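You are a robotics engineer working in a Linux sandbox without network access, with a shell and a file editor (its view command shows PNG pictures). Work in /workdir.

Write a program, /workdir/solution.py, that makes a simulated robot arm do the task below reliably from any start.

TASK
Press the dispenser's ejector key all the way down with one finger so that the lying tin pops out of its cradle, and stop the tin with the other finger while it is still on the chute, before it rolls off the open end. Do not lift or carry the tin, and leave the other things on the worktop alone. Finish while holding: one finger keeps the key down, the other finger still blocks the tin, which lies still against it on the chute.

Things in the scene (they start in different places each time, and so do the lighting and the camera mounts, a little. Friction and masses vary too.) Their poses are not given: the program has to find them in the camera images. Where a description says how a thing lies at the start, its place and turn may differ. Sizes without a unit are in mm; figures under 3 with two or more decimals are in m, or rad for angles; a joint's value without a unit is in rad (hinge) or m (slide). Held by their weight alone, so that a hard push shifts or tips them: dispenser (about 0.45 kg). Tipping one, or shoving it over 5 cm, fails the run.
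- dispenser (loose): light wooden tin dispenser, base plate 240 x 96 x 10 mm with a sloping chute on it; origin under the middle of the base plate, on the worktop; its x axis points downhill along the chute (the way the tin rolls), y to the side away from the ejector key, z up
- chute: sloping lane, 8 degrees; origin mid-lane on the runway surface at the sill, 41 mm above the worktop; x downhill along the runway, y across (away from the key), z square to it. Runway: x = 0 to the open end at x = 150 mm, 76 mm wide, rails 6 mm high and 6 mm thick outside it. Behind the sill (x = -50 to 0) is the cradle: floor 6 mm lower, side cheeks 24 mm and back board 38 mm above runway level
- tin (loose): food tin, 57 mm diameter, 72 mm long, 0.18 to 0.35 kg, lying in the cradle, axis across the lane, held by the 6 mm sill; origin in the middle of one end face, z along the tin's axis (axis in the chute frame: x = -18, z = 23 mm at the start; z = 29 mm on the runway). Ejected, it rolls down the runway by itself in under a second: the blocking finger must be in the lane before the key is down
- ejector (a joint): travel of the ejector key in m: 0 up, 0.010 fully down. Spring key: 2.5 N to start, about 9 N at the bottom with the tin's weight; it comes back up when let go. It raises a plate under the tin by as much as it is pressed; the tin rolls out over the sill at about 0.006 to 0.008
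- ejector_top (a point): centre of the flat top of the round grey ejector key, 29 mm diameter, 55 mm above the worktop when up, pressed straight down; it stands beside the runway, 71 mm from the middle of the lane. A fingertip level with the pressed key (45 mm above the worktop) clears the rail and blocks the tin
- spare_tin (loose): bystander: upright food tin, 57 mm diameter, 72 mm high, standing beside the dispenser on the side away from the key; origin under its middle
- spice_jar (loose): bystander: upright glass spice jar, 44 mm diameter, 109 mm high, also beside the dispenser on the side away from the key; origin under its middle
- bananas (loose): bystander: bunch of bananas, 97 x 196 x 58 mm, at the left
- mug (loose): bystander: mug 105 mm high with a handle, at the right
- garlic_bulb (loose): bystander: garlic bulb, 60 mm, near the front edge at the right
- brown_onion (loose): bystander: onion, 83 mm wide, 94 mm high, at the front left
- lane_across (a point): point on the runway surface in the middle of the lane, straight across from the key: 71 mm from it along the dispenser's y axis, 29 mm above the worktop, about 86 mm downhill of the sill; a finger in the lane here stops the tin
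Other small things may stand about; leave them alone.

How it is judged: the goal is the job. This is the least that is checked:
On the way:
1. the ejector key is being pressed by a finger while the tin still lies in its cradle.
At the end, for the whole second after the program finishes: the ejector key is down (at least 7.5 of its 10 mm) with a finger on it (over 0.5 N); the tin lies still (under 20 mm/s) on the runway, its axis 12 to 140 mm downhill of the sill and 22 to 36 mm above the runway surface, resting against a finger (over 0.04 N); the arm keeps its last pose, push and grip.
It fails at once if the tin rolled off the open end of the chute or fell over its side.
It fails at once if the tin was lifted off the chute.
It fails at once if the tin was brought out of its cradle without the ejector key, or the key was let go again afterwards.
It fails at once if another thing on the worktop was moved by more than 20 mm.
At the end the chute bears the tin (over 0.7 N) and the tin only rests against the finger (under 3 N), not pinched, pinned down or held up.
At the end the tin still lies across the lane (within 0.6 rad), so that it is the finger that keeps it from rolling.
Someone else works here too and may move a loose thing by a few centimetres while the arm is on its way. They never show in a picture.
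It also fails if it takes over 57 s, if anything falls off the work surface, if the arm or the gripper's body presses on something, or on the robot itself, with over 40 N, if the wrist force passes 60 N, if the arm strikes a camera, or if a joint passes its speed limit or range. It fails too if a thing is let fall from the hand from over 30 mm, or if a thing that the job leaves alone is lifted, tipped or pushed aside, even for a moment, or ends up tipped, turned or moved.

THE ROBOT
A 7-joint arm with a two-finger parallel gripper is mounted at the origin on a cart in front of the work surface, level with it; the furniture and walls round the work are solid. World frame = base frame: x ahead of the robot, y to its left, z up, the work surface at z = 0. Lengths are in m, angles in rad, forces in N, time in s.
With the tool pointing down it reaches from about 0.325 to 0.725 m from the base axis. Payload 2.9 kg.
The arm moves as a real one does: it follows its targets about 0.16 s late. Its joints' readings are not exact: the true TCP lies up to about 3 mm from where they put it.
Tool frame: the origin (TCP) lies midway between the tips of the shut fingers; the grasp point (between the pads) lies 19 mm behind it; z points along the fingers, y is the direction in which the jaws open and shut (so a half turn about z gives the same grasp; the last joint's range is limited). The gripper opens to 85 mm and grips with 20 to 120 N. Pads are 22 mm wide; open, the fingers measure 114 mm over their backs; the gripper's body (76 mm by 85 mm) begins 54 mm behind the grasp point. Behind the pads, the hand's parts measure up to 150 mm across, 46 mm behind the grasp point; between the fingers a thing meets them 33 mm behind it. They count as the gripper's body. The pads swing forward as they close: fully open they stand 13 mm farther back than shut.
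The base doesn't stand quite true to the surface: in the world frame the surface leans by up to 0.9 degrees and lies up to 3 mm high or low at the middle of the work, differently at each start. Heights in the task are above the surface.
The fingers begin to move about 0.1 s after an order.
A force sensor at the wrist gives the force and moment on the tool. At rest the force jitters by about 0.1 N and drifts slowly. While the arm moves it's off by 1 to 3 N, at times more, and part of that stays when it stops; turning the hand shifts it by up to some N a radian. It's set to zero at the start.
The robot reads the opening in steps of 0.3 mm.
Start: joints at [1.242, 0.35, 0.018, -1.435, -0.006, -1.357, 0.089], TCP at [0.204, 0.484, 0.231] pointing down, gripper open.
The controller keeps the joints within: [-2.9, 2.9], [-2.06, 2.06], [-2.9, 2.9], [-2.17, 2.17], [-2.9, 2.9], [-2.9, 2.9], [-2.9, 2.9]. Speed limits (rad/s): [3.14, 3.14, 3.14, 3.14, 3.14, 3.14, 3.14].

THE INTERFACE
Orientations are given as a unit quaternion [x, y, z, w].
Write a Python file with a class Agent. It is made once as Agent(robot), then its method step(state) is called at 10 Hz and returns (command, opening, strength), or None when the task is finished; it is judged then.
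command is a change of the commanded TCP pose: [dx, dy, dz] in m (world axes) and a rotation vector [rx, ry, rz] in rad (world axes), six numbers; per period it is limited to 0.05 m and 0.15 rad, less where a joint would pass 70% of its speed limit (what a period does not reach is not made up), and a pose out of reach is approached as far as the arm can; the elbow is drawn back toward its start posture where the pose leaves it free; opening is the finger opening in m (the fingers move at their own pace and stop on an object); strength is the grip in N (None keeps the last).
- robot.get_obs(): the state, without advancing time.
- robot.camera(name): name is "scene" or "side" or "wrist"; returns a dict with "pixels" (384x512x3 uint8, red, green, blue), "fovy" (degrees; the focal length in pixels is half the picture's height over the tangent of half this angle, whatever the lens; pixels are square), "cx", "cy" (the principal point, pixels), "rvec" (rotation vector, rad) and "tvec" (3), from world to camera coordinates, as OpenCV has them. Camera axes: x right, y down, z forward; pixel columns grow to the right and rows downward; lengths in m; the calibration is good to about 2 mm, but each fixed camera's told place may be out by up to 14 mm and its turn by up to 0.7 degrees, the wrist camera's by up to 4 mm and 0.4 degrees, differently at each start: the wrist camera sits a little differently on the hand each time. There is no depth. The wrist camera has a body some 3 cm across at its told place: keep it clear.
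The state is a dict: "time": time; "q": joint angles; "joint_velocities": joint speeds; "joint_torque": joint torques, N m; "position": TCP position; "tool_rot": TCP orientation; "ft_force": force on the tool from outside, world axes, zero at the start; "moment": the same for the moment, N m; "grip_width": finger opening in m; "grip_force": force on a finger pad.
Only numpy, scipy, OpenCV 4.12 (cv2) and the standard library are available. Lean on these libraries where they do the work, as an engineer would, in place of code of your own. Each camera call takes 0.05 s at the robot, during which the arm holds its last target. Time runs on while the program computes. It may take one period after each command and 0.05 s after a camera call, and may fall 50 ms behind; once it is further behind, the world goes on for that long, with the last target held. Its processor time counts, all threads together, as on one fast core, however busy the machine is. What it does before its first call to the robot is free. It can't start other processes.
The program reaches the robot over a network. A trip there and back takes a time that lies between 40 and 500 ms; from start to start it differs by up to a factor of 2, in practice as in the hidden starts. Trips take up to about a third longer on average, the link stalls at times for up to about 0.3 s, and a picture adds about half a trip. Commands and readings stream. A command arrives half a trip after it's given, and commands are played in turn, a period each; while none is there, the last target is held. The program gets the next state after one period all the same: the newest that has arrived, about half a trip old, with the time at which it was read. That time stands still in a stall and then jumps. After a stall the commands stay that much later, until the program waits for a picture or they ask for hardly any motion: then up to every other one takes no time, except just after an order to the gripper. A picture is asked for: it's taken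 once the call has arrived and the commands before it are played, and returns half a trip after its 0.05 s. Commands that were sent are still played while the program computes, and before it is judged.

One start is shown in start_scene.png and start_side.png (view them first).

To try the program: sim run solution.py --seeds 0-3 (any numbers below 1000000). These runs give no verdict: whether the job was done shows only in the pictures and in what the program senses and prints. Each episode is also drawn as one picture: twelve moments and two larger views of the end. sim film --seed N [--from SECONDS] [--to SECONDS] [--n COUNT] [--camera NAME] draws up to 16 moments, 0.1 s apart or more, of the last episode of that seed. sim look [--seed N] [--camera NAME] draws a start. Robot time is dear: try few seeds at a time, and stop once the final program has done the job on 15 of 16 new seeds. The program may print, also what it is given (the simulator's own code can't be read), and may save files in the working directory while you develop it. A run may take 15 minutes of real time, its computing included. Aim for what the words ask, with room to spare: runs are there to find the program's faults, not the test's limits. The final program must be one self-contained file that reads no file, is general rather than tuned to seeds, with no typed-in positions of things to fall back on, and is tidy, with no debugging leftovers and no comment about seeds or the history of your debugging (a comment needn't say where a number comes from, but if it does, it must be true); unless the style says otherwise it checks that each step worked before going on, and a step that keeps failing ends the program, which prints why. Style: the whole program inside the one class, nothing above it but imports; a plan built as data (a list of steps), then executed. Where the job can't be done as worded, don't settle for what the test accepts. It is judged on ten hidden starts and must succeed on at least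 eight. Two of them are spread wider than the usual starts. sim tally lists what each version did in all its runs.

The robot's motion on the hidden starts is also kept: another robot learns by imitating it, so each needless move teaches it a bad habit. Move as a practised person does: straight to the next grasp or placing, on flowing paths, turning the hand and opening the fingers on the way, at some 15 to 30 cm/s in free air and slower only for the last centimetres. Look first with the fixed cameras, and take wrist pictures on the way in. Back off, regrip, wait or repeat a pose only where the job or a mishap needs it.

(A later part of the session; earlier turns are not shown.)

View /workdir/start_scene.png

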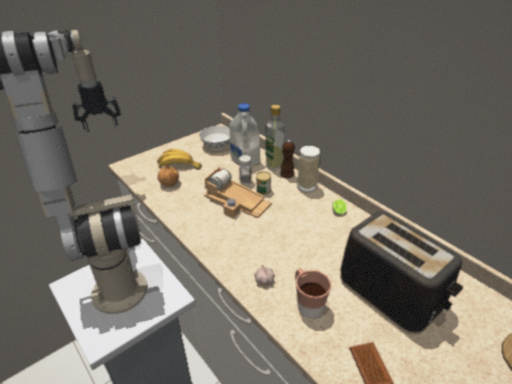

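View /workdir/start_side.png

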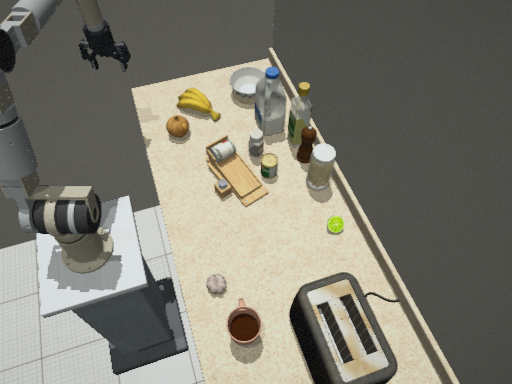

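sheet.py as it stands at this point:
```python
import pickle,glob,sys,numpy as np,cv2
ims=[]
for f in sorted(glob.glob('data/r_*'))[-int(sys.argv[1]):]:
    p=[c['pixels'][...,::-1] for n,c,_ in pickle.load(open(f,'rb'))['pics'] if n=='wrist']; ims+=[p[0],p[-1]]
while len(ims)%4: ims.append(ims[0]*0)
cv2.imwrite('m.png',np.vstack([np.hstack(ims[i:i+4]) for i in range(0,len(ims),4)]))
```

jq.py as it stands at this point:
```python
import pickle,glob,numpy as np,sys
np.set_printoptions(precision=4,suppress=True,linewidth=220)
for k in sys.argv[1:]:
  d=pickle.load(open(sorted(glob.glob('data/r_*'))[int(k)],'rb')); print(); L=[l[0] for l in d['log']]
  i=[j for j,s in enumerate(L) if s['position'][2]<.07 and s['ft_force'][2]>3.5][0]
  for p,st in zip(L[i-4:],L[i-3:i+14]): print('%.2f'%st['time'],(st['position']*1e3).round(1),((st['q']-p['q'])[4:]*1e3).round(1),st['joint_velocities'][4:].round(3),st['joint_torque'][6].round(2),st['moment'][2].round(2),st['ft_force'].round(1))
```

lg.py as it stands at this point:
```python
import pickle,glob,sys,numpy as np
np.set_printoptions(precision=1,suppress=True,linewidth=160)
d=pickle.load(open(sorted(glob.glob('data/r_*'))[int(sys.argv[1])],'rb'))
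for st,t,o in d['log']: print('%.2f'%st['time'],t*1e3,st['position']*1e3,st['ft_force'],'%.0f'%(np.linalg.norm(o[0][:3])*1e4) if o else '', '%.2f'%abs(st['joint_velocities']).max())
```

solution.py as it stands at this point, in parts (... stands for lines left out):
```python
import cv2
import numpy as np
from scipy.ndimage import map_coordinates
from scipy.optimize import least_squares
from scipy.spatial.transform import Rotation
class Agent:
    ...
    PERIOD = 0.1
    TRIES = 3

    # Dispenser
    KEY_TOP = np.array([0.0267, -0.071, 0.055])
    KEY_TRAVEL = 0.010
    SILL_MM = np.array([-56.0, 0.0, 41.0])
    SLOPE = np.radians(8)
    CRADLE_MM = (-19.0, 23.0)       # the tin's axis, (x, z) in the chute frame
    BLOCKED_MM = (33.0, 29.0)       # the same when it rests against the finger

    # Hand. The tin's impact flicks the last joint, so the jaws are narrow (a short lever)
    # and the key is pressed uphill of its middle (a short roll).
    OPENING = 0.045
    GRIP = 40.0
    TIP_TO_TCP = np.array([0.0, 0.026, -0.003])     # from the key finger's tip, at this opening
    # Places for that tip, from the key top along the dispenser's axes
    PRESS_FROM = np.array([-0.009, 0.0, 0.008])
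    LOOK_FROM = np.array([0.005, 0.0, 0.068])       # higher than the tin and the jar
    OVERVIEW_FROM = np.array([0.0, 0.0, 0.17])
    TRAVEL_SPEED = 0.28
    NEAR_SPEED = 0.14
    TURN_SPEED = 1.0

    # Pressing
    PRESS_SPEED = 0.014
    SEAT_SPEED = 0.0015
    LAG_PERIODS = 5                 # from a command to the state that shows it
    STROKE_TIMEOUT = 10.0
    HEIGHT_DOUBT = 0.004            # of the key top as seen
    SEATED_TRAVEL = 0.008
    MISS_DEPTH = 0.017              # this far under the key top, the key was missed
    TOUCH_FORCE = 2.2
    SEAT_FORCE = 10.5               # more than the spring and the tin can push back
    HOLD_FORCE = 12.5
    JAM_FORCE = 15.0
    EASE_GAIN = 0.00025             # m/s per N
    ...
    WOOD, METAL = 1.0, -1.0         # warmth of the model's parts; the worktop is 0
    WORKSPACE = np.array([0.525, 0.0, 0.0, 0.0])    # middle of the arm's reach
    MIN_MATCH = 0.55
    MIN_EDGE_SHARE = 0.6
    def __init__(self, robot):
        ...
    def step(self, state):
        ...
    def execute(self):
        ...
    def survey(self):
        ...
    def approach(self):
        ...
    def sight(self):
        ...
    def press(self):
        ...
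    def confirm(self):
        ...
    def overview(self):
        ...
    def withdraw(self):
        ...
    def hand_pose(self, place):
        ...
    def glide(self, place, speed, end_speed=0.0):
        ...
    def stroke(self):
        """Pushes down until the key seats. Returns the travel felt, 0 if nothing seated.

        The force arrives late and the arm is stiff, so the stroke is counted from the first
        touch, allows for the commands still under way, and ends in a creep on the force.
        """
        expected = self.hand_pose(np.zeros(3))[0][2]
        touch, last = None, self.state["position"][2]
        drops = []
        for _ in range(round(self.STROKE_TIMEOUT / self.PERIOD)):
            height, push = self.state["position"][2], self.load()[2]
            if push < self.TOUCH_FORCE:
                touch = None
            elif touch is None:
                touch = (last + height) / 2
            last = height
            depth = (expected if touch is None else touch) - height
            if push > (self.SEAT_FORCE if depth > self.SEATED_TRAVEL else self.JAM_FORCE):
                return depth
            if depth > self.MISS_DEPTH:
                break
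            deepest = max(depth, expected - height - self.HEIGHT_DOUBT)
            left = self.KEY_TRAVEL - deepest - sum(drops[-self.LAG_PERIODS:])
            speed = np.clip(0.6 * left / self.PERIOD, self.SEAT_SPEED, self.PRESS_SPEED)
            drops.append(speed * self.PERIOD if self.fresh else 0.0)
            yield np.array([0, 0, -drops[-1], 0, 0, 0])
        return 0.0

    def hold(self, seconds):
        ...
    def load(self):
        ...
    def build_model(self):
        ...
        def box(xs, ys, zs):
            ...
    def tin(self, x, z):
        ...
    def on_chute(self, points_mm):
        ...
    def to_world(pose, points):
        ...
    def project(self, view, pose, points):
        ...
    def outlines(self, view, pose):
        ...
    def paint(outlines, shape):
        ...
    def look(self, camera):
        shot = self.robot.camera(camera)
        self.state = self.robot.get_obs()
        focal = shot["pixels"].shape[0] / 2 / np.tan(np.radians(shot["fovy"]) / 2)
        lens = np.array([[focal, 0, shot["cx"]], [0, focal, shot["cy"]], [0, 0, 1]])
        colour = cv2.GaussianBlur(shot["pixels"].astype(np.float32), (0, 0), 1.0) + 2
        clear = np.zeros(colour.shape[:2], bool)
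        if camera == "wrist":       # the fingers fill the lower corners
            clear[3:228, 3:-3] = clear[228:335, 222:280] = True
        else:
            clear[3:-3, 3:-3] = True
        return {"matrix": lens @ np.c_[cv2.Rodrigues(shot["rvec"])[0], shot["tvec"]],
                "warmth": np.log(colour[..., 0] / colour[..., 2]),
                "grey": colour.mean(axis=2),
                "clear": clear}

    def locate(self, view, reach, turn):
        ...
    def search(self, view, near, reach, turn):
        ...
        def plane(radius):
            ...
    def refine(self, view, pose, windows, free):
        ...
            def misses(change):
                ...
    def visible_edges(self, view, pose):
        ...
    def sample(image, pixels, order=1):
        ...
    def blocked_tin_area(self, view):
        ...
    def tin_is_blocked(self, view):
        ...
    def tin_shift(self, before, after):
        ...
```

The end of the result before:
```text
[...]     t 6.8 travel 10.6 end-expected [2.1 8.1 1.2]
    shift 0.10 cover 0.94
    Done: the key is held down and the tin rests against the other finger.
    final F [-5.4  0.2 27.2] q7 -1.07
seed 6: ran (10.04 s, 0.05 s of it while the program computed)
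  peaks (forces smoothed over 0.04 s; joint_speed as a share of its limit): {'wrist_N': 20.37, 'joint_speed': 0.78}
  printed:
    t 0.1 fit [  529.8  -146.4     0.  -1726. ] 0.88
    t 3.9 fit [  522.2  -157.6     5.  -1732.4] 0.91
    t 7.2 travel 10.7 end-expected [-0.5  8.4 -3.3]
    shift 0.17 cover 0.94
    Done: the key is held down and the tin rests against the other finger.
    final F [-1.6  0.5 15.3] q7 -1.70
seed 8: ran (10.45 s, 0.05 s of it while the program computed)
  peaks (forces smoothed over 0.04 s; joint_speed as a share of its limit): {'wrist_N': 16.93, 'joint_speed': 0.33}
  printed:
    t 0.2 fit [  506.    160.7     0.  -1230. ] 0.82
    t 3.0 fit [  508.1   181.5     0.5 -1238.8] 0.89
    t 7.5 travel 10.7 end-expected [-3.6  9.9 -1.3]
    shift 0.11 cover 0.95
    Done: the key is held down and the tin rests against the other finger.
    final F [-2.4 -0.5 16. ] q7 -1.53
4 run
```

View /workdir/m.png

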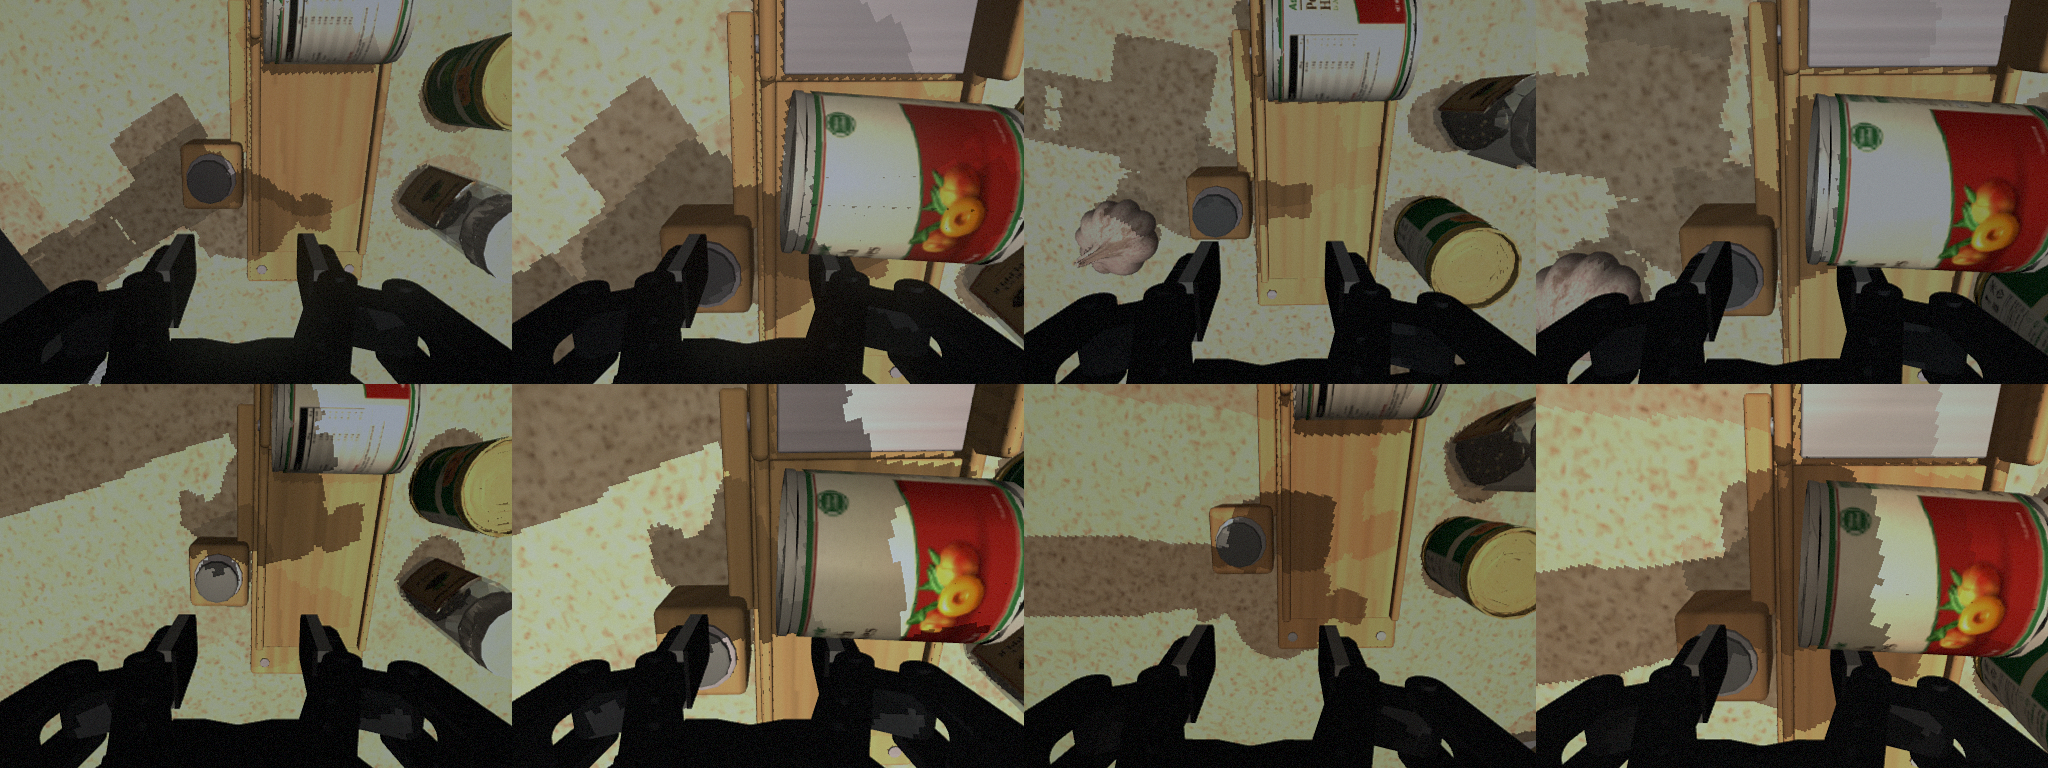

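```bash
cd /workdir; cp solution.py v_narrow.py; python3 - <<'E'
s=open('solution.py').read()
def rep(a,b):
    global s
    assert a in s,a
    s=s.replace(a,b)
rep("""    # Hand. The tin's impact flicks the last joint, so the jaws are narrow (a short lever)
    # and the key is pressed uphill of its middle (a short roll).
    OPENING = 0.045
""","""    # Hand
    OPENING = 0.064                 # puts the middles of the fingertips 71 mm apart
""")
rep("0.026, -0.003]) ","0.0355, -0.007])")
rep("[-0.009, 0.0, 0.008]","[-0.013, 0.0, 0.008]")
rep("clear[3:228, 3:-3] = clear[228:335, 222:280]","clear[3:230, 3:-3] = clear[230:335, 200:300]")
rep("BLOCKED_MM = (33.0","BLOCKED_MM = (40.0")
rep("    SEAT_SPEED = 0.0015\n","    SEAT_SPEED = 0.0015\n    SLIDE_SPEED = 0.007\n")
rep("""ends in a creep on the force.
""","""ends in a creep on the force.
        Meanwhile the fingertip slides downhill over the key. Its friction takes up the last
        joint's play, through which the tin's impact would otherwise flick it at high speed.
""")
rep("        drops = []\n","        downhill = np.array([np.cos(self.pose[3]), np.sin(self.pose[3])])\n        drops = []\n")
rep("            yield np.array([0, 0, -drops[-1], 0, 0, 0])","""            slide = self.SLIDE_SPEED if depth < self.SEATED_TRAVEL else 0.0
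            yield np.r_[slide * self.PERIOD * downhill, -drops[-1], 0, 0, 0]""")
open('solution.py','w').write(s)
E
cat solution.py wrap.txt > dev.py; sim run dev.py --seeds 4,5,6,8 | grep -v drawn;  python3 sheet.py 4; python3 jq.py -4 -3 -2
```

View /workdir/m.png

```text
seed 4: ran (8.88 s, 0.05 s of it while the program computed)
  peaks (forces smoothed over 0.04 s; joint_speed as a share of its limit): {'wrist_N': 22.85, 'joint_speed': 0.21}
  printed:
    t 0.2 fit [  491.1    47.8     0.  -2070.2] 0.89
    t 3.1 fit [  501.3    52.4     0.  -2081.4] 0.82
    t 5.8 travel 10.0 end-expected [3.2 7.4 3.2]
    shift 0.22 cover 0.90
    Done: the key is held down and the tin rests against the other finger.
    final F [ 1.4  4.3 17.6] q7 -0.91
seed 5: ran (9.44 s, 0.05 s of it while the program computed)
  peaks (forces smoothed over 0.04 s; joint_speed as a share of its limit): {'wrist_N': 22.53, 'joint_speed': 0.23}
  printed:
    t 0.2 fit [  552.5    88.8     0.  -1822.7] 0.88
    t 3.1 fit [  560.5    86.2    -2.8 -1841.6] 0.90
    t 6.2 travel 10.2 end-expected [1.9 4.5 1.7]
    shift 0.20 cover 0.92
    Done: the key is held down and the tin rests against the other finger.
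    final F [ 0.8  2.7 19.9] q7 -1.09
seed 6: ran (10.33 s, 0.05 s of it while the program computed)
  peaks (forces smoothed over 0.04 s; joint_speed as a share of its limit): {'wrist_N': 25.23, 'joint_speed': 0.4}
  printed:
    t 0.1 fit [  529.8  -146.4     0.  -1726. ] 0.88
    t 3.9 fit [  522.2  -157.5     5.  -1732. ] 0.88
    t 7.5 travel 10.7 end-expected [-1.3  0.  -3.2]
    shift 0.30 cover 0.95
    Done: the key is held down and the tin rests against the other finger.
    final F [-0.8  4.9 18.8] q7 -1.71
seed 8: ran (10.65 s, 0.05 s of it while the program computed)
  peaks (forces smoothed over 0.04 s; joint_speed as a share of its limit): {'wrist_N': 17.21, 'joint_speed': 0.33}
  printed:
    t 0.2 fit [  506.    160.7     0.  -1230. ] 0.82
    t 3.0 fit [  508.    181.6     0.5 -1237.8] 0.89
    t 7.7 travel 10.7 end-expected [-0.7  2.5 -1.1]
    shift 0.10 cover 0.95
    Done: the key is held down and the tin rests against the other finger.
    final F [-2.3  2.2 16. ] q7 -1.55
4 run

4.58 [463.5  59.3  55.5] [-0.   6.9  1.5] [-0.     0.057  0.016] 0.1 0.0 [ 0.2  0.6 -0.1]
4.67 [463.2  59.6  53.3] [-0.   5.1  1.3] [0.    0.047 0.01 ] 0.1 0.01 [ 0.4  0.4 -0. ]
4.78 [462.9  59.4  51.7] [-1.1  4.4  0.8] [-0.033  0.044  0.006] 0.1 0.0 [ 0.3 -0.   0.2]
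4.88 [462.7  58.9  51. ] [-2.6  1.6 11.9] [-0.026  0.05  -0.051] -0.13 -0.04 [0.9 1.5 6.4]
4.97 [462.7  59.   50. ] [-1.8  4.3 -0.2] [-0.002  0.045  0.   ] -0.09 -0.07 [0.6 1.7 6. ]
5.08 [462.7  59.   48.3] [-1.1  5.8  0.1] [-0.01   0.054  0.001] -0.05 -0.07 [0.7 2.7 5.8]
5.17 [462.7  58.9  46.9] [-0.9  5.2  0.1] [-0.011  0.052  0.001] -0.01 -0.09 [0.7 3.3 6.3]
5.28 [462.7  58.9  45.6] [-0.9  4.8  0.2] [-0.01   0.043  0.019] -0.01 -0.12 [1.1 3.8 7.1]
5.38 [462.4  58.1  44.2] [-2.   4.3  0.1] [-0.021  0.037 -0.001] -0.04 -0.1 [1.3 3.1 4.7]
5.47 [461.4  56.5  43.1] [-3.5  1.3 -1.5] [-0.027  0.019 -0.241] -0.14 -0.05 [-0.2  0.2  6.6]
5.58 [461.   55.3  42.3] [-1.5  2.5 -1.4] [-0.017  0.014 -0.004] -0.31 -0.2 [1.2 2.7 6.6]
5.67 [460.7  54.3  41.7] [-1.9  1.6 -0.1] [-0.016  0.015  0.005] -0.24 -0.19 [1.5 2.3 6.6]
5.78 [460.6  53.9  41.3] [-1.3  1.1  0.1] [-0.014  0.004  0.008] -0.23 -0.18 [ 1.3  3.2 10.5]
5.87 [460.6  53.8  41.1] [-1.1  0.2  0.3] [-0.015 -0.002  0.008] -0.15 -0.27 [ 0.9  3.9 15.3]
5.97 [460.6  53.8  41. ] [-1.5 -0.3  1. ] [-0.013 -0.002  0.003] -0.16 -0.31 [ 0.9  4.3 18.5]
6.08 [460.5  53.9  40.9] [-1.8 -0.5  1.1] [-0.017 -0.006  0.013] -0.16 -0.28 [ 1.2  4.6 21.1]
6.17 [460.5  53.9  40.8] [-1.6 -0.4  1.3] [-0.016  0.001  0.008] -0.16 -0.31 [ 1.4  4.7 22.5]

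4.65 [522.5  82.   50.6] [-2.6  6.1  1.7] [-0.02   0.043  0.009] 0.12 0.01 [ 0.5 -0.1  0.7]
4.74 [522.3  81.4  49.1] [-1.8  3.7  0.6] [-0.02   0.039  0.006] 0.09 0.02 [0.5 0.1 1. ]
4.85 [522.1  80.7  47.5] [-2.1  4.1  0.4] [-0.017  0.038  0.003] 0.08 0.01 [0.  0.1 0.6]
4.95 [522.   80.3  46.8] [-1.6  1.5 12. ] [-0.013  0.042 -0.009] -0.14 -0.05 [0.2 1.2 6. ]
5.05 [522.   80.3  45.6] [-1.1  4.1  0.1] [-0.011  0.045  0.001] -0.1 -0.05 [0.5 2.  5.8]
5.14 [522.   80.3  44.3] [-0.9  4.   0.1] [-0.011  0.043  0.001] -0.08 -0.1 [0.8 2.6 6.5]
5.25 [522.   80.2  42.8] [-1.1  4.7  0.1] [-0.018  0.042 -0.   ] -0.08 -0.09 [0.5 3.  6.9]
5.35 [522.   79.6  41.5] [-1.7  4.  -0. ] [-0.014  0.036  0.001] -0.09 -0.09 [0.7 3.  6.7]
5.42 [522.   79.1  40.7] [-1.2  2.8 -0.1] [-0.02   0.037 -0.001] -0.08 -0.1 [0.8 2.6 5.1]
5.55 [521.9  78.1  39.7] [-2.1  2.9  0. ] [-0.015  0.018  0.   ] -0.09 -0.08 [1.5 2.3 5.2]
5.64 [521.5  76.9  39.1] [-1.8  0.9  0.6] [-0.017  0.013  0.017] -0.16 -0.08 [0.8 1.9 5.8]
5.75 [521.4  76.2  38.5] [-1.6  1.4  0.2] [-0.017  0.013 -0.002] -0.19 -0.13 [1.3 1.9 6.5]
5.84 [521.3  75.6  38.1] [-1.3  1.3  0.1] [-0.014  0.013 -0.002] -0.2 -0.14 [1.3 1.8 6.9]
5.95 [521.2  74.9  37.6] [-1.5  1.4 -0. ] [-0.014  0.01   0.001] -0.18 -0.16 [1.4 1.9 6.9]
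6.05 [521.1  74.5  37.2] [-1.4  0.9  0.1] [-0.013  0.008  0.004] -0.11 -0.16 [1.6 1.9 7.3]
6.14 [521.1  74.4  37. ] [-1.2  0.2  0.5] [-0.011  0.002 -0.002] -0.1 -0.18 [1.1 2.3 9.9]
6.25 [521.1  74.4  36.9] [-1.5 -0.2  1.1] [-0.016 -0.004  0.015] -0.05 -0.19 [ 0.9  2.2 12.3]

5.35 [ 483.  -167.3   53.9] [-3.1  3.7  1.2] [-0.031  0.035  0.011] 0.09 -0.02 [-0.   0.   0.1]
5.45 [ 482.8 -168.1   52.4] [-3.   3.5  1.1] [-0.03   0.035  0.011] 0.1 -0.01 [0.1 0.  0.3]
5.55 [ 482.7 -168.8   51. ] [-2.9  3.4  0.9] [-0.029  0.034  0.009] 0.1 -0.01 [ 0.  -0.2  0.7]
5.65 [ 482.6 -169.5   50. ] [-3.2  2.2 10.4] [-0.032  0.014  0.227] 0.04 -0.0 [-0.3  0.4  5.1]
5.75 [ 482.6 -169.5   48.7] [-1.8  2.8  0.9] [-0.017  0.031 -0.022] -0.16 -0.07 [-0.7  2.1  5.2]
5.85 [ 482.6 -169.5   47.5] [-1.8  2.6 -0.9] [-0.017  0.023  0.002] -0.11 -0.12 [-0.6  2.9  5.4]
5.93 [ 482.6 -169.7   46.5] [-1.9  2.2 -0. ] [-0.027  0.032  0.001] -0.05 -0.12 [-0.3  3.3  5.7]
6.05 [ 482.7 -170.4   45.2] [-2.9  3.6  0.4] [-0.023  0.028  0.006] -0.0 -0.11 [-0.   3.5  5.7]
6.15 [ 482.8 -171.    44.3] [-2.4  2.4  0.6] [-0.024  0.02   0.006] 0.01 -0.1 [0.2 3.6 5.5]
6.25 [ 482.8 -171.8   43.6] [-2.6  2.1  0.2] [-0.041  0.02  -0.016] -0.1 -0.1 [0.7 3.6 4.8]
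6.35 [ 482.7 -172.9   43.2] [-3.   1.6 -0.9] [-0.032  0.014 -0.02 ] -0.24 -0.11 [1.1 3.6 4.7]
6.44 [ 482.4 -174.7   42.9] [-3.3  1.4 -1.2] [ 0.012  0.005 -0.022] -0.18 -0.15 [1.4 3.2 4.8]
6.55 [ 482.2 -175.2   42.5] [-2.   0.4 -0.3] [-0.025  0.004 -0.003] -0.26 -0.16 [1.3 2.7 5.3]
6.65 [ 482.1 -176.    42.1] [-2.3  0.9 -0.2] [-0.019  0.007  0.059] -0.19 -0.14 [1.2 2.5 5. ]
6.75 [ 481.9 -176.7   41.7] [-2.   0.8  0. ] [-0.019  0.008 -0.   ] -0.17 -0.15 [1.6 3.1 5.3]
6.85 [ 481.7 -177.3   41.4] [-2.   0.7  0. ] [-0.01   0.008 -0.027] -0.12 -0.16 [1.5 3.  5.4]
6.94 [ 481.6 -177.7   41.1] [-1.9  0.6  0.5] [-0.019  0.008  0.012] -0.02 -0.16 [1.5 3.  5.9]
```

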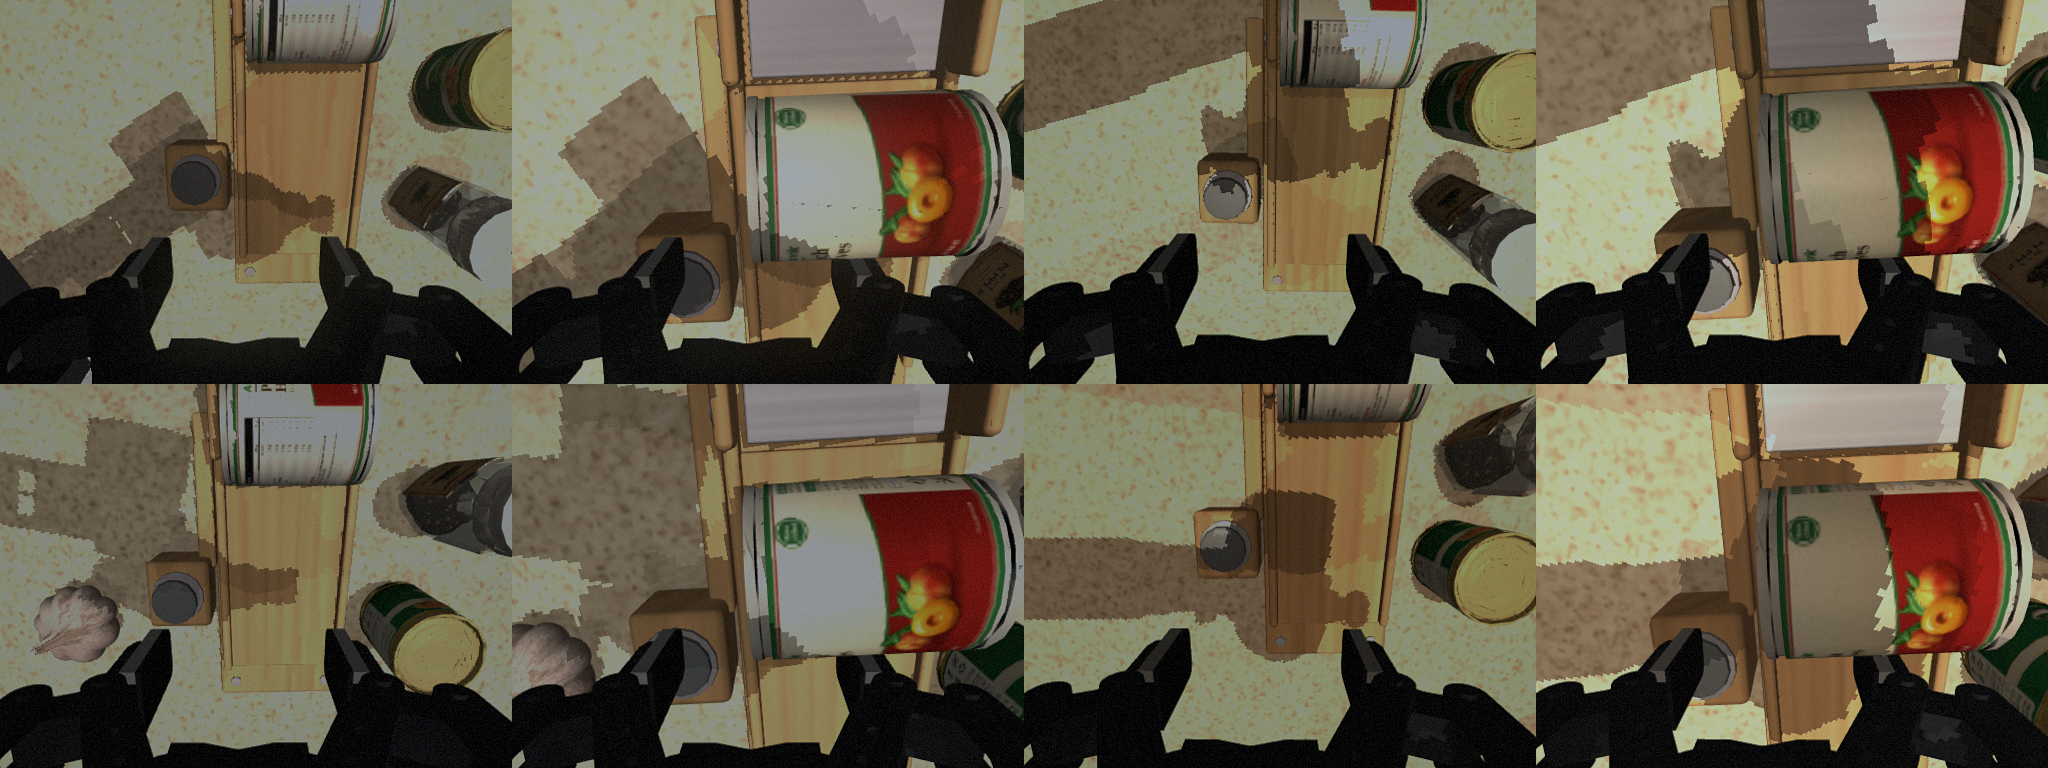

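```bash
cd /workdir; python3 - <<'E'
s=open('solution.py').read()
def rep(a,b):
    global s
    assert a in s,a
    s=s.replace(a,b)
rep("[-0.013, 0.0, 0.008]","[-0.010, 0.0, 0.008]")
rep("SLIDE_SPEED = 0.007","SLANT_SPEED = 0.006")
rep("""        Meanwhile the fingertip slides downhill over the key. Its friction takes up the last
        joint's play, through which the tin's impact would otherwise flick it at high speed.
""","""        The finger comes down slanting downhill, so the key's friction braces the last joint
        against its play; a slack joint is flicked to its speed limit by the tin's impact.
""")
rep("""            slide = self.SLIDE_SPEED if depth < self.SEATED_TRAVEL else 0.0
            yield np.r_[slide * self.PERIOD * downhill, -drops[-1], 0, 0, 0]""","""            yield np.r_[slant * span * downhill, -drops[-1], 0, 0, 0]""")
rep("""            drops.append(speed * self.PERIOD if self.fresh else 0.0)
""","""            slant = self.SLANT_SPEED if touch is None and depth < self.SEATED_TRAVEL else 0.0
            span = self.PERIOD if self.fresh else 0.0
            drops.append(speed * span)
""")
rep("BLOCKED_MM = (40.0","BLOCKED_MM = (38.0")
open('solution.py','w').write(s)
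w=open('wrap.txt').read()
w=w.replace("        v=super().tin_shift(a,b);","""        keep=s.parts; s.parts=keep[:6]+[(s.tin(*s.BLOCKED_MM)/1000,-1.)]+keep[7:]; b2=dict(b,clear=b['clear']&~(cv2.dilate(s.blocked_tin_area(b).astype(np.uint8),np.ones((31,31)))>0)); p,q=Base.refine(s,b2,s.pose,(14,7,3),[0,1,3]); s.parts=keep; print('dispenser moved',(p-s.pose)*1e3,'%.2f'%q)
        v=super().tin_shift(a,b);""")
open('wrap.txt','w').write(w)
E
cat solution.py wrap.txt > dev.py; sim run dev.py --seeds 4,5,6,12-14 | grep -v drawn;  python3 sheet.py 6; python3 jq.py -6 -5 -4
```

View /workdir/m.png

```text
seed 4: ran (9.17 s, 0.05 s of it while the program computed)
  peaks (forces smoothed over 0.04 s; joint_speed as a share of its limit): {'wrist_N': 27.99, 'joint_speed': 0.21}
  printed:
    t 0.2 fit [  491.1    47.8     0.  -2070.2] 0.89
    t 3.1 fit [  501.3    52.4     0.  -2081.4] 0.82
    t 6.1 travel 10.1 end-expected [2.8 7.6 3.2]
    dispenser moved [-0.8 -1.7  0.  11. ] 0.69
    shift 0.32 cover 0.91
    Done: the key is held down and the tin rests against the other finger.
    final F [-1.   2.5 20.1] q7 -0.90
seed 5: ran (9.83 s, 0.05 s of it while the program computed)
  peaks (forces smoothed over 0.04 s; joint_speed as a share of its limit): {'wrist_N': 28.46, 'joint_speed': 0.58}
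  printed:
    t 0.2 fit [  552.5    88.8     0.  -1822.7] 0.88
    t 3.1 fit [  560.5    86.2    -2.8 -1841.6] 0.90
    t 6.7 travel 10.2 end-expected [1.7 6.5 1.8]
    dispenser moved [-0.3 -0.9  0.   2.6] 0.85
    shift 0.09 cover 0.92
    Done: the key is held down and the tin rests against the other finger.
    final F [-4.1  2.  25.7] q7 -1.09
seed 6: ran (10.04 s, 0.05 s of it while the program computed)
  peaks (forces smoothed over 0.04 s; joint_speed as a share of its limit): {'wrist_N': 21.91, 'joint_speed': 0.28}
  printed:
    t 0.1 fit [  529.8  -146.4     0.  -1726. ] 0.88
    t 3.9 fit [  522.2  -157.5     5.  -1732. ] 0.88
    t 7.2 travel 10.7 end-expected [-0.8  6.1 -3.2]
    dispenser moved [-0.3 -0.3  0.   0.7] 0.86
    shift 0.14 cover 0.93
    Done: the key is held down and the tin rests against the other finger.
    final F [-2.1  3.1 16. ] q7 -1.70
seed 12: ran (10.27 s, 0.05 s of it while the program computed)
  peaks (forces smoothed over 0.04 s; joint_speed as a share of its limit): {'wrist_N': 26.43, 'joint_speed': 0.38}
  printed:
    t 0.2 fit [  523.3   104.4     0.  -1934.9] 0.98
    t 3.1 fit [  536.6   100.9     2.4 -1968.6] 0.81
    t 7.2 travel 10.5 end-expected [ 1.6  4.5 -3. ]
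    dispenser moved [ 0.  -0.9  0.   0.1] 0.74
    shift 0.36 cover 0.94
    Done: the key is held down and the tin rests against the other finger.
    final F [-4.7  0.4 25.9] q7 -0.92
seed 13: ran (10.17 s, 0.05 s of it while the program computed)
  peaks (forces smoothed over 0.04 s; joint_speed as a share of its limit): {'wrist_N': 27.1, 'joint_speed': 0.23}
  printed:
    t 0.2 fit [  532.1    71.4     0.  -1859.2] 0.94
    t 3.1 fit [  545.1    70.3     1.9 -1871.6] 0.90
    t 7.1 travel 10.7 end-expected [ 1.3  6.5 -1.7]
    dispenser moved [-0.7 -0.2  0.   4.7] 0.89
    shift 0.22 cover 0.94
    Done: the key is held down and the tin rests against the other finger.
    final F [-4.4  2.4 26.4] q7 -1.08
seed 14: ran (10.47 s, 0.05 s of it while the program computed)
  peaks (forces smoothed over 0.04 s; joint_speed as a share of its limit): {'wrist_N': 34.17, 'joint_speed': 0.35}
  printed:
    t 0.2 fit [  474.5    34.1     0.  -1134. ] 0.81
    t 3.2 fit [  479.9    43.     -0.2 -1148.6] 0.87
    t 6.5 travel 2.8 end-expected [-3.3  7.6 -1.1]
    dispenser moved [-0.  -0.8  0.   2. ] 0.72
    shift 0.06 cover 0.93
    Done: the key is held down and the tin rests against the other finger.
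    final F [-3.2  2.1 13.4] q7 -1.92
6 run

4.58 [462.   56.8  55.4] [-0.   6.8  1.4] [-0.     0.057  0.016] 0.1 0.0 [ 0.2  0.5 -0.1]
4.67 [461.8  57.1  53.3] [-0.   5.   1.4] [-0.     0.046  0.011] 0.1 0.01 [ 0.4  0.3 -0. ]
4.78 [461.5  56.9  51.6] [-1.1  4.4  0.9] [-0.033  0.043  0.007] 0.1 0.0 [ 0.3 -0.   0.2]
4.88 [461.3  56.5  51. ] [-2.7  1.4 11.9] [-0.026  0.051 -0.048] -0.12 -0.03 [0.8 1.4 6.2]
4.97 [461.2  56.5  49.9] [-1.4  4.2 -0.1] [-0.013  0.048 -0.001] -0.07 -0.07 [0.6 1.8 6. ]
5.08 [461.3  56.5  48.3] [-1.3  5.5  0.1] [-0.011  0.049  0.001] -0.0 -0.07 [0.7 2.7 6. ]
5.17 [461.3  56.5  46.9] [-1.   4.9  0.4] [-0.011  0.049  0.005] 0.02 -0.09 [0.7 3.3 6.2]
5.28 [461.2  56.4  45.6] [-1.2  4.3  0.8] [-0.015  0.036  0.009] -0.01 -0.09 [0.7 3.4 7.3]
5.38 [461.2  56.3  44. ] [-1.6  4.4  0.9] [-0.018  0.033  0.011] -0.02 -0.09 [0.6 3.3 4.7]
5.47 [460.5  55.3  43. ] [-3.7  0.5  0.1] [-0.02  -0.004 -0.241] -0.16 -0.07 [-0.6 -0.   6.9]
5.58 [460.2  54.5  42.4] [-2.   1.3 -1. ] [-0.012  0.003  0.008] -0.23 -0.17 [0.2 2.2 6.7]
5.67 [460.2  54.1  42.1] [-1.9  0.7  0.6] [-0.017  0.008  0.017] -0.06 -0.21 [0.1 1.8 7.1]
5.78 [460.2  54.1  41.7] [-1.7  0.8  1.3] [-0.016  0.008  0.014] -0.07 -0.18 [0.1 1.9 7. ]
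5.87 [460.2  54.1  41.4] [-1.5  0.6  1.3] [-0.017  0.007  0.014] -0.06 -0.21 [0.4 2.  6.8]
5.97 [460.2  54.1  41.3] [-1.7 -0.4  1.6] [-0.013  0.    -0.007] -0.1 -0.23 [0.3 2.2 9.7]
6.08 [460.1  54.1  41.2] [-1.8 -0.7  1.5] [-0.016 -0.006  0.017] -0.11 -0.23 [ 0.6  2.4 12.4]
6.17 [460.2  54.1  41.1] [-1.5 -0.1  1. ] [-0.016 -0.002  0.011] -0.09 -0.22 [-0.1  2.6 15.6]

4.65 [521.6  79.1  50.5] [-2.6  6.   1.8] [-0.02   0.042  0.011] 0.12 0.01 [ 0.5 -0.1  0.7]
4.74 [521.5  78.7  49.1] [-1.8  3.6  0.8] [-0.02   0.038  0.007] 0.09 0.02 [0.5 0.1 1. ]
4.85 [521.3  78.1  47.5] [-2.1  4.1  0.5] [-0.018  0.037  0.005] 0.08 0.01 [0.1 0.  0.6]
4.95 [521.2  77.7  46.9] [-1.8  1.3 12.2] [-0.013  0.043 -0.005] -0.13 -0.04 [0.2 1.1 5.9]
5.05 [521.2  77.7  45.5] [-1.1  4.   0.1] [-0.011  0.042  0.001] -0.06 -0.04 [0.5 1.8 5.8]
5.14 [521.2  77.7  44.3] [-1.   3.8  0.1] [-0.012  0.042  0.   ] -0.03 -0.09 [0.8 2.3 6.5]
5.25 [521.2  77.7  42.8] [-1.1  4.4  0.2] [-0.013  0.038  0.001] 0.03 -0.09 [0.5 2.8 6.8]
5.35 [521.2  77.7  41.5] [-1.5  3.4  0.9] [-0.015  0.028  0.012] 0.0 -0.08 [0.7 3.  6.7]
5.42 [521.2  77.7  40.6] [-1.1  2.4  0.7] [-0.014  0.041  0.011] 0.02 -0.1 [0.4 2.7 5.1]
5.55 [521.2  77.7  39.6] [-2.   2.7  1.6] [-0.016  0.012  0.013] 0.01 -0.08 [0.8 2.5 5.2]
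5.64 [520.9  76.7  39.2] [-2.5 -0.   0.2] [-0.027  0.001  0.022] -0.11 -0.07 [0.2 1.5 5.8]
5.75 [520.9  76.5  38.9] [-1.8  0.4  1.1] [-0.015  0.009 -0.003] -0.06 -0.14 [0.4 1.3 6.7]
5.84 [520.9  76.4  38.6] [-1.4  0.7  1.2] [-0.016  0.008  0.012] -0.05 -0.15 [0.2 1.2 6.9]
5.95 [520.9  76.4  38.3] [-1.6  0.9  1.2] [-0.015  0.008  0.012] -0.04 -0.17 [0.2 1.4 7. ]
6.05 [520.9  76.4  37.9] [-1.4  0.8  1.1] [-0.013  0.008  0.011] -0.05 -0.15 [0.4 1.5 7. ]
6.14 [520.9  76.4  37.7] [-1.2  0.6  1. ] [-0.013  0.006  0.011] -0.08 -0.17 [0.3 1.6 7.1]
6.25 [520.9  76.4  37.4] [-1.4  0.6  1.2] [-0.013  0.006  0.01 ] -0.04 -0.17 [0.3 1.5 7.2]

5.35 [ 482.6 -170.1   53.9] [-3.1  3.6  1.4] [-0.032  0.035  0.014] 0.09 -0.02 [-0.  -0.   0.1]
5.45 [ 482.4 -170.7   52.4] [-3.1  3.5  1.3] [-0.03   0.036  0.013] 0.1 -0.01 [0.1 0.  0.3]
5.55 [ 482.3 -171.2   51. ] [-2.9  3.5  1.1] [-0.028  0.034  0.011] 0.1 -0.01 [ 0.  -0.2  0.7]
5.65 [ 482.2 -171.8   50. ] [-3.1  2.   8.9] [-0.037  0.01   0.212] 0.06 -0.0 [0.4 0.4 4.7]
5.75 [ 482.2 -171.9   48.8] [-2.8  2.9  2.6] [-0.03   0.031 -0.029] -0.1 -0.01 [-0.9  0.7  5.2]
5.85 [ 482.3 -171.7   47.6] [-2.9  2.8 -1.4] [-0.026  0.025  0.001] -0.0 -0.02 [-1.2  0.2  5.4]
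5.93 [ 482.2 -171.6   46.6] [-2.   2.2  0.4] [-0.026  0.028  0.018] 0.1 -0.02 [-1.   0.6  5.7]
6.05 [ 482.2 -171.6   45.2] [-3.   3.4  2.1] [-0.024  0.027  0.02 ] 0.08 -0.02 [-1.2  0.7  5.7]
6.15 [ 482.2 -171.6   44.3] [-2.4  2.3  1.9] [-0.025  0.019  0.02 ] 0.09 -0.01 [-1.2  0.9  5.6]
6.25 [ 482.2 -171.6   43.5] [-2.3  2.1  1.3] [-0.022  0.018  0.002] 0.08 -0.02 [-1.   0.8  4.8]
6.35 [ 482.2 -171.6   42.9] [-2.3  1.5  0. ] [-0.025  0.013  0.   ] 0.08 -0.02 [-1.2  1.   4.8]
6.44 [ 482.2 -172.1   42.4] [-2.2  1.4  2.1] [ 0.007  0.001 -0.008] -0.08 -0.06 [-0.9  1.4  4.8]
6.55 [ 482.1 -172.    42. ] [-1.9  0.6  0.9] [-0.009  0.005  0.028] -0.02 -0.17 [-1.5  1.5  6.4]
6.65 [ 482.2 -172.1   41.5] [-1.8  1.   2.1] [-0.02   0.009  0.018] -0.04 -0.2 [-1.3  1.7  6.4]
6.75 [ 482.1 -172.1   41. ] [-2.1  1.   1.7] [-0.02   0.008  0.016] -0.06 -0.19 [-0.9  2.   6.5]
6.85 [ 482.1 -172.1   40.6] [-2.   0.8  1.7] [-0.02   0.008  0.016] -0.07 -0.2 [-0.9  1.9  6.7]
6.94 [ 482.1 -172.1   40.3] [-1.9  0.7  1.5] [-0.02   0.007  0.015] -0.04 -0.19 [-0.7  1.9  6.9]
```

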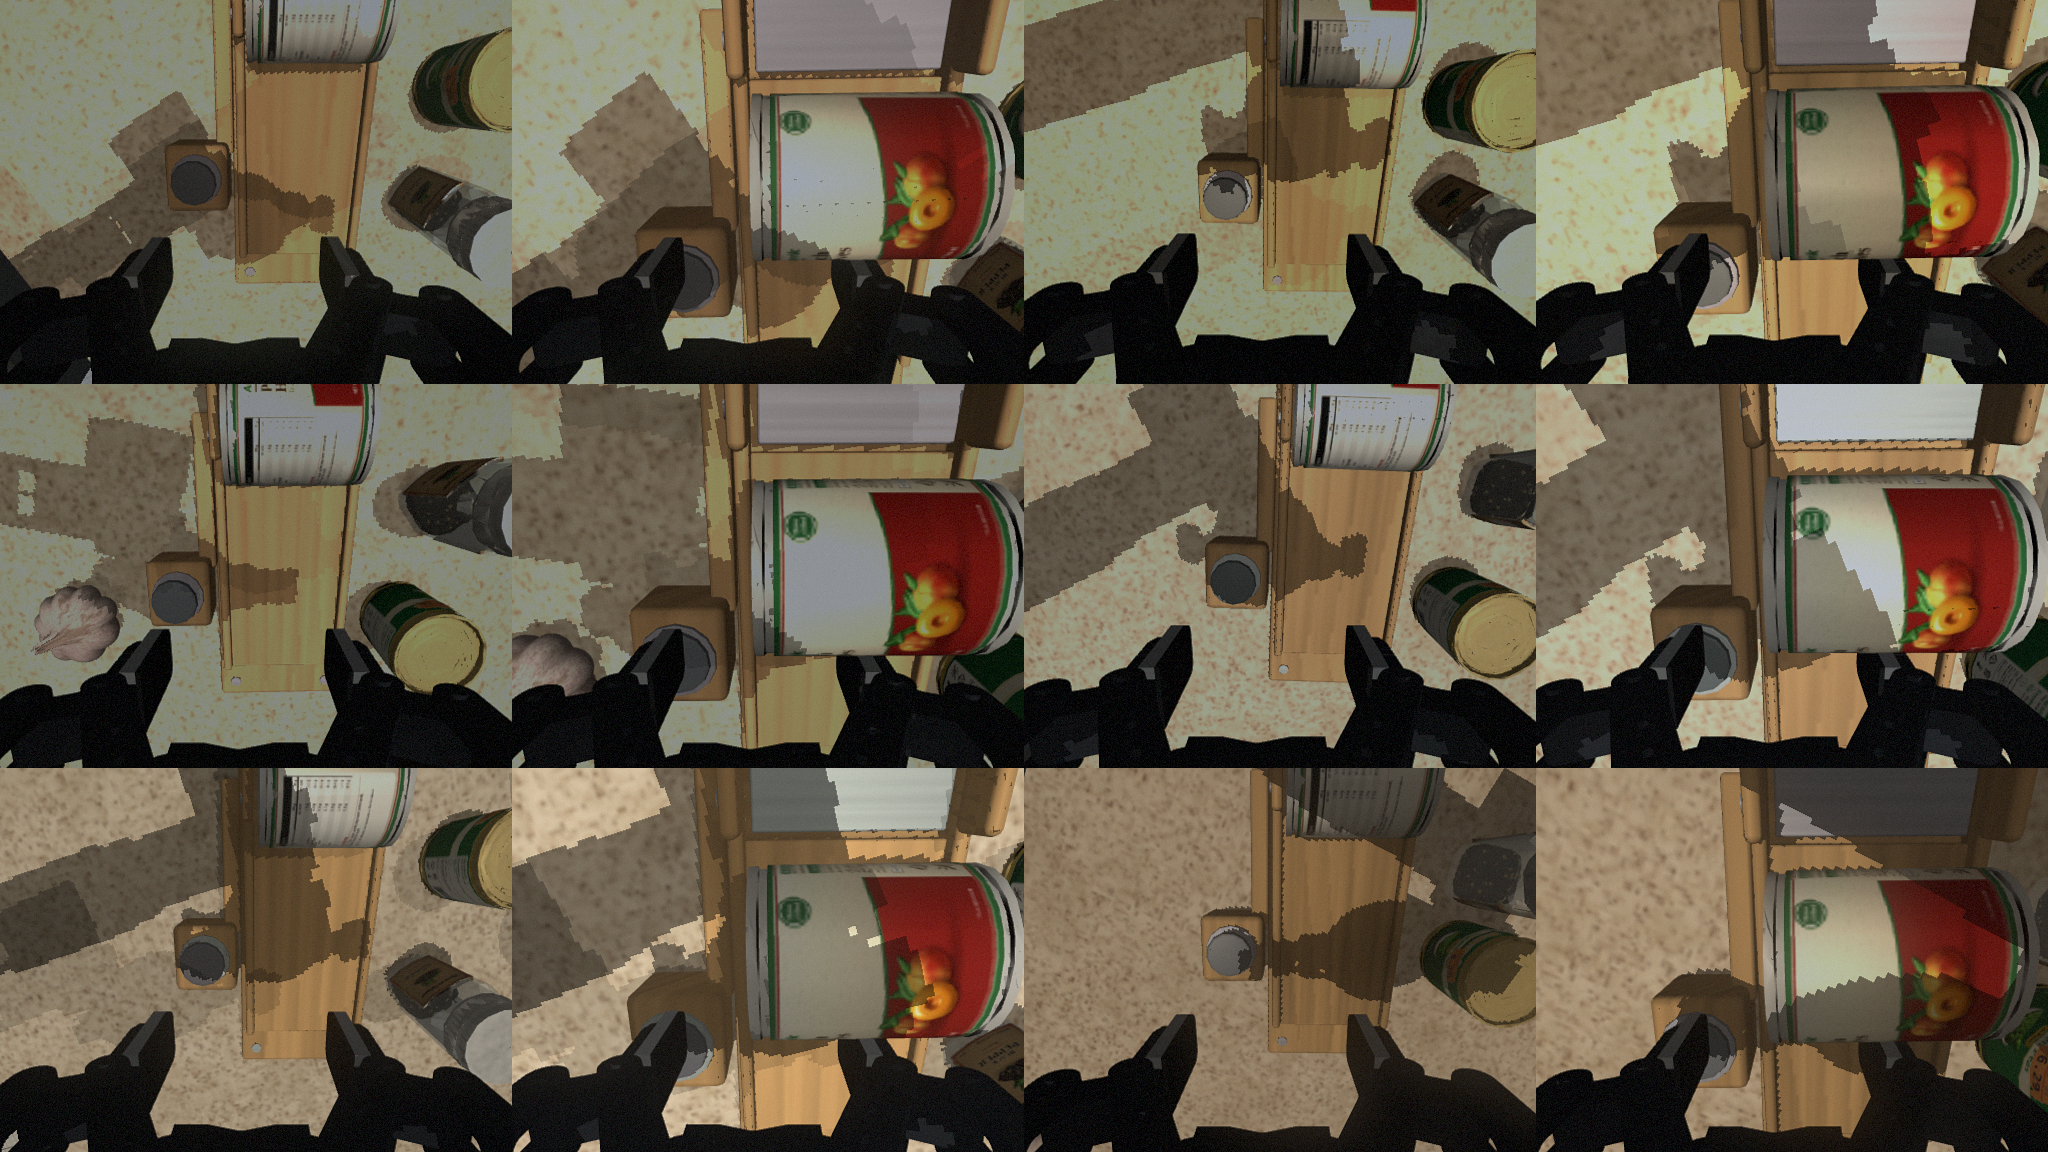

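```bash
cd /workdir; python3 lg.py -1 | tail -42 | head -32
```

```text
4.05 [453.7  14.3  59. ] [454.4   7.4  99.8] [0.7 0.  0.2] 84 0.24
4.15 [453.7  14.4  53.5] [454.1  10.2  89.3] [-0.4  0.1 -0.1] 55 0.26
4.26 [453.7  14.4  50.6] [453.8  12.5  77.7] [-0.8  0.8 -0.3] 29 0.24
4.35 [453.7  14.5  49.2] [453.7  13.7  69.1] [ 0.6  0.7 -0.9] 13 0.21
4.46 [453.9  13.9  47.8] [453.6  13.8  61.3] [ 0.4  0.4 -0.4] 15 0.14
4.56 [454.1  13.4  46.4] [453.6  13.7  56.6] [ 0.2  0.3 -0.1] 15 0.09
4.65 [454.4  12.8  45. ] [453.7  13.8  54. ] [ 0.2  0.2 -0.3] 15 0.06
4.76 [454.6  12.3  43.6] [453.8  13.6  52. ] [ 0.3  0.2 -0.2] 15 0.04
4.86 [454.9  11.7  42.2] [453.9  13.3  50.4] [ 0.1  0.3 -0.1] 15 0.04
4.96 [455.1  11.2  40.8] [454.1  13.1  48.8] [ 0.1  0.1 -0.2] 15 0.04
5.06 [455.4  10.6  39.4] [454.3  12.8  47.3] [ 0.3 -0.1 -0.1] 15 0.04
5.15 [455.4  10.6  38. ] [454.4  12.4  46.8] [0.6 1.6 6. ] 14 0.06
5.26 [455.4  10.6  37.3] [454.4  12.5  45.3] [-0.1  0.5  5.6] 7 0.03
5.35 [455.4  10.6  36.9] [454.4  12.4  44. ] [-0.3  0.8  5.8] 4 0.03
5.45 [455.4  10.6  36.8] [454.4  12.5  42.6] [-0.8  0.4  6. ] 2 0.03
5.55 [455.4  10.6  36.5] [454.4  12.5  41.5] [-0.3  0.5  5.6] 2 0.03
5.65 [455.4  10.6  36.1] [454.4  12.5  40.7] [-0.3  0.6  3.8] 5 0.03
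5.76 [455.4  10.6  35.4] [454.4  12.6  40. ] [-0.8  1.   4.5] 6 0.02
5.84 [455.4  10.6  35.3] [454.4  12.6  39.7] [-1.7 -1.7 -7.9] 2 1.09
5.95 [455.4  10.6  33.9] [454.9  12.   39.4] [-1.3  0.7  5.3] 14 0.02
6.05 [455.4  10.6  32.5] [455.   11.9  39.1] [-1.2  0.9  6.5] 14 0.02
6.15 [455.4  10.6  31.9] [455.2  11.7  38.8] [-1.2  1.3  6.6] 6 0.02
6.24 [455.4  10.6  31.8] [455.1  11.7  38. ] [-1.1  1.3  6.9] 2 0.03
6.35 [455.4  10.6  31.6] [455.1  11.7  36.8] [-1.8  1.9 11.6] 2 0.02
6.46 [455.4  10.6  31.8] [455.2  11.7  36.7] [-3.2  2.2 17.3] 1 0.02
6.55 [455.4  10.6  32. ] [455.1  11.6  36.6] [-3.8  2.3 20.4] 2 0.02
6.65 [455.4  10.6  32.2] [455.2  11.6  36.6] [-4.3  2.6 23.1] 3 0.01
6.75 [455.4  10.6  32.6] [455.2  11.6  36.5] [-5.   2.9 25. ] 3 0.01
6.86 [455.4  10.6  32.9] [455.2  11.7  36.5] [-5.6  3.  26.9] 4 0.01
6.95 [455.4  10.6  33.4] [455.2  11.6  36.4] [-6.3  3.2 28.5] 4 0.01
7.06 [455.4  10.6  33.8] [455.2  11.6  36.4] [-7.1  3.2 30.2] 5 0.01
7.15 [455.4  10.6  34.3] [455.2  11.6  36.3] [-7.5  3.3 31.5] 5 0.01
```

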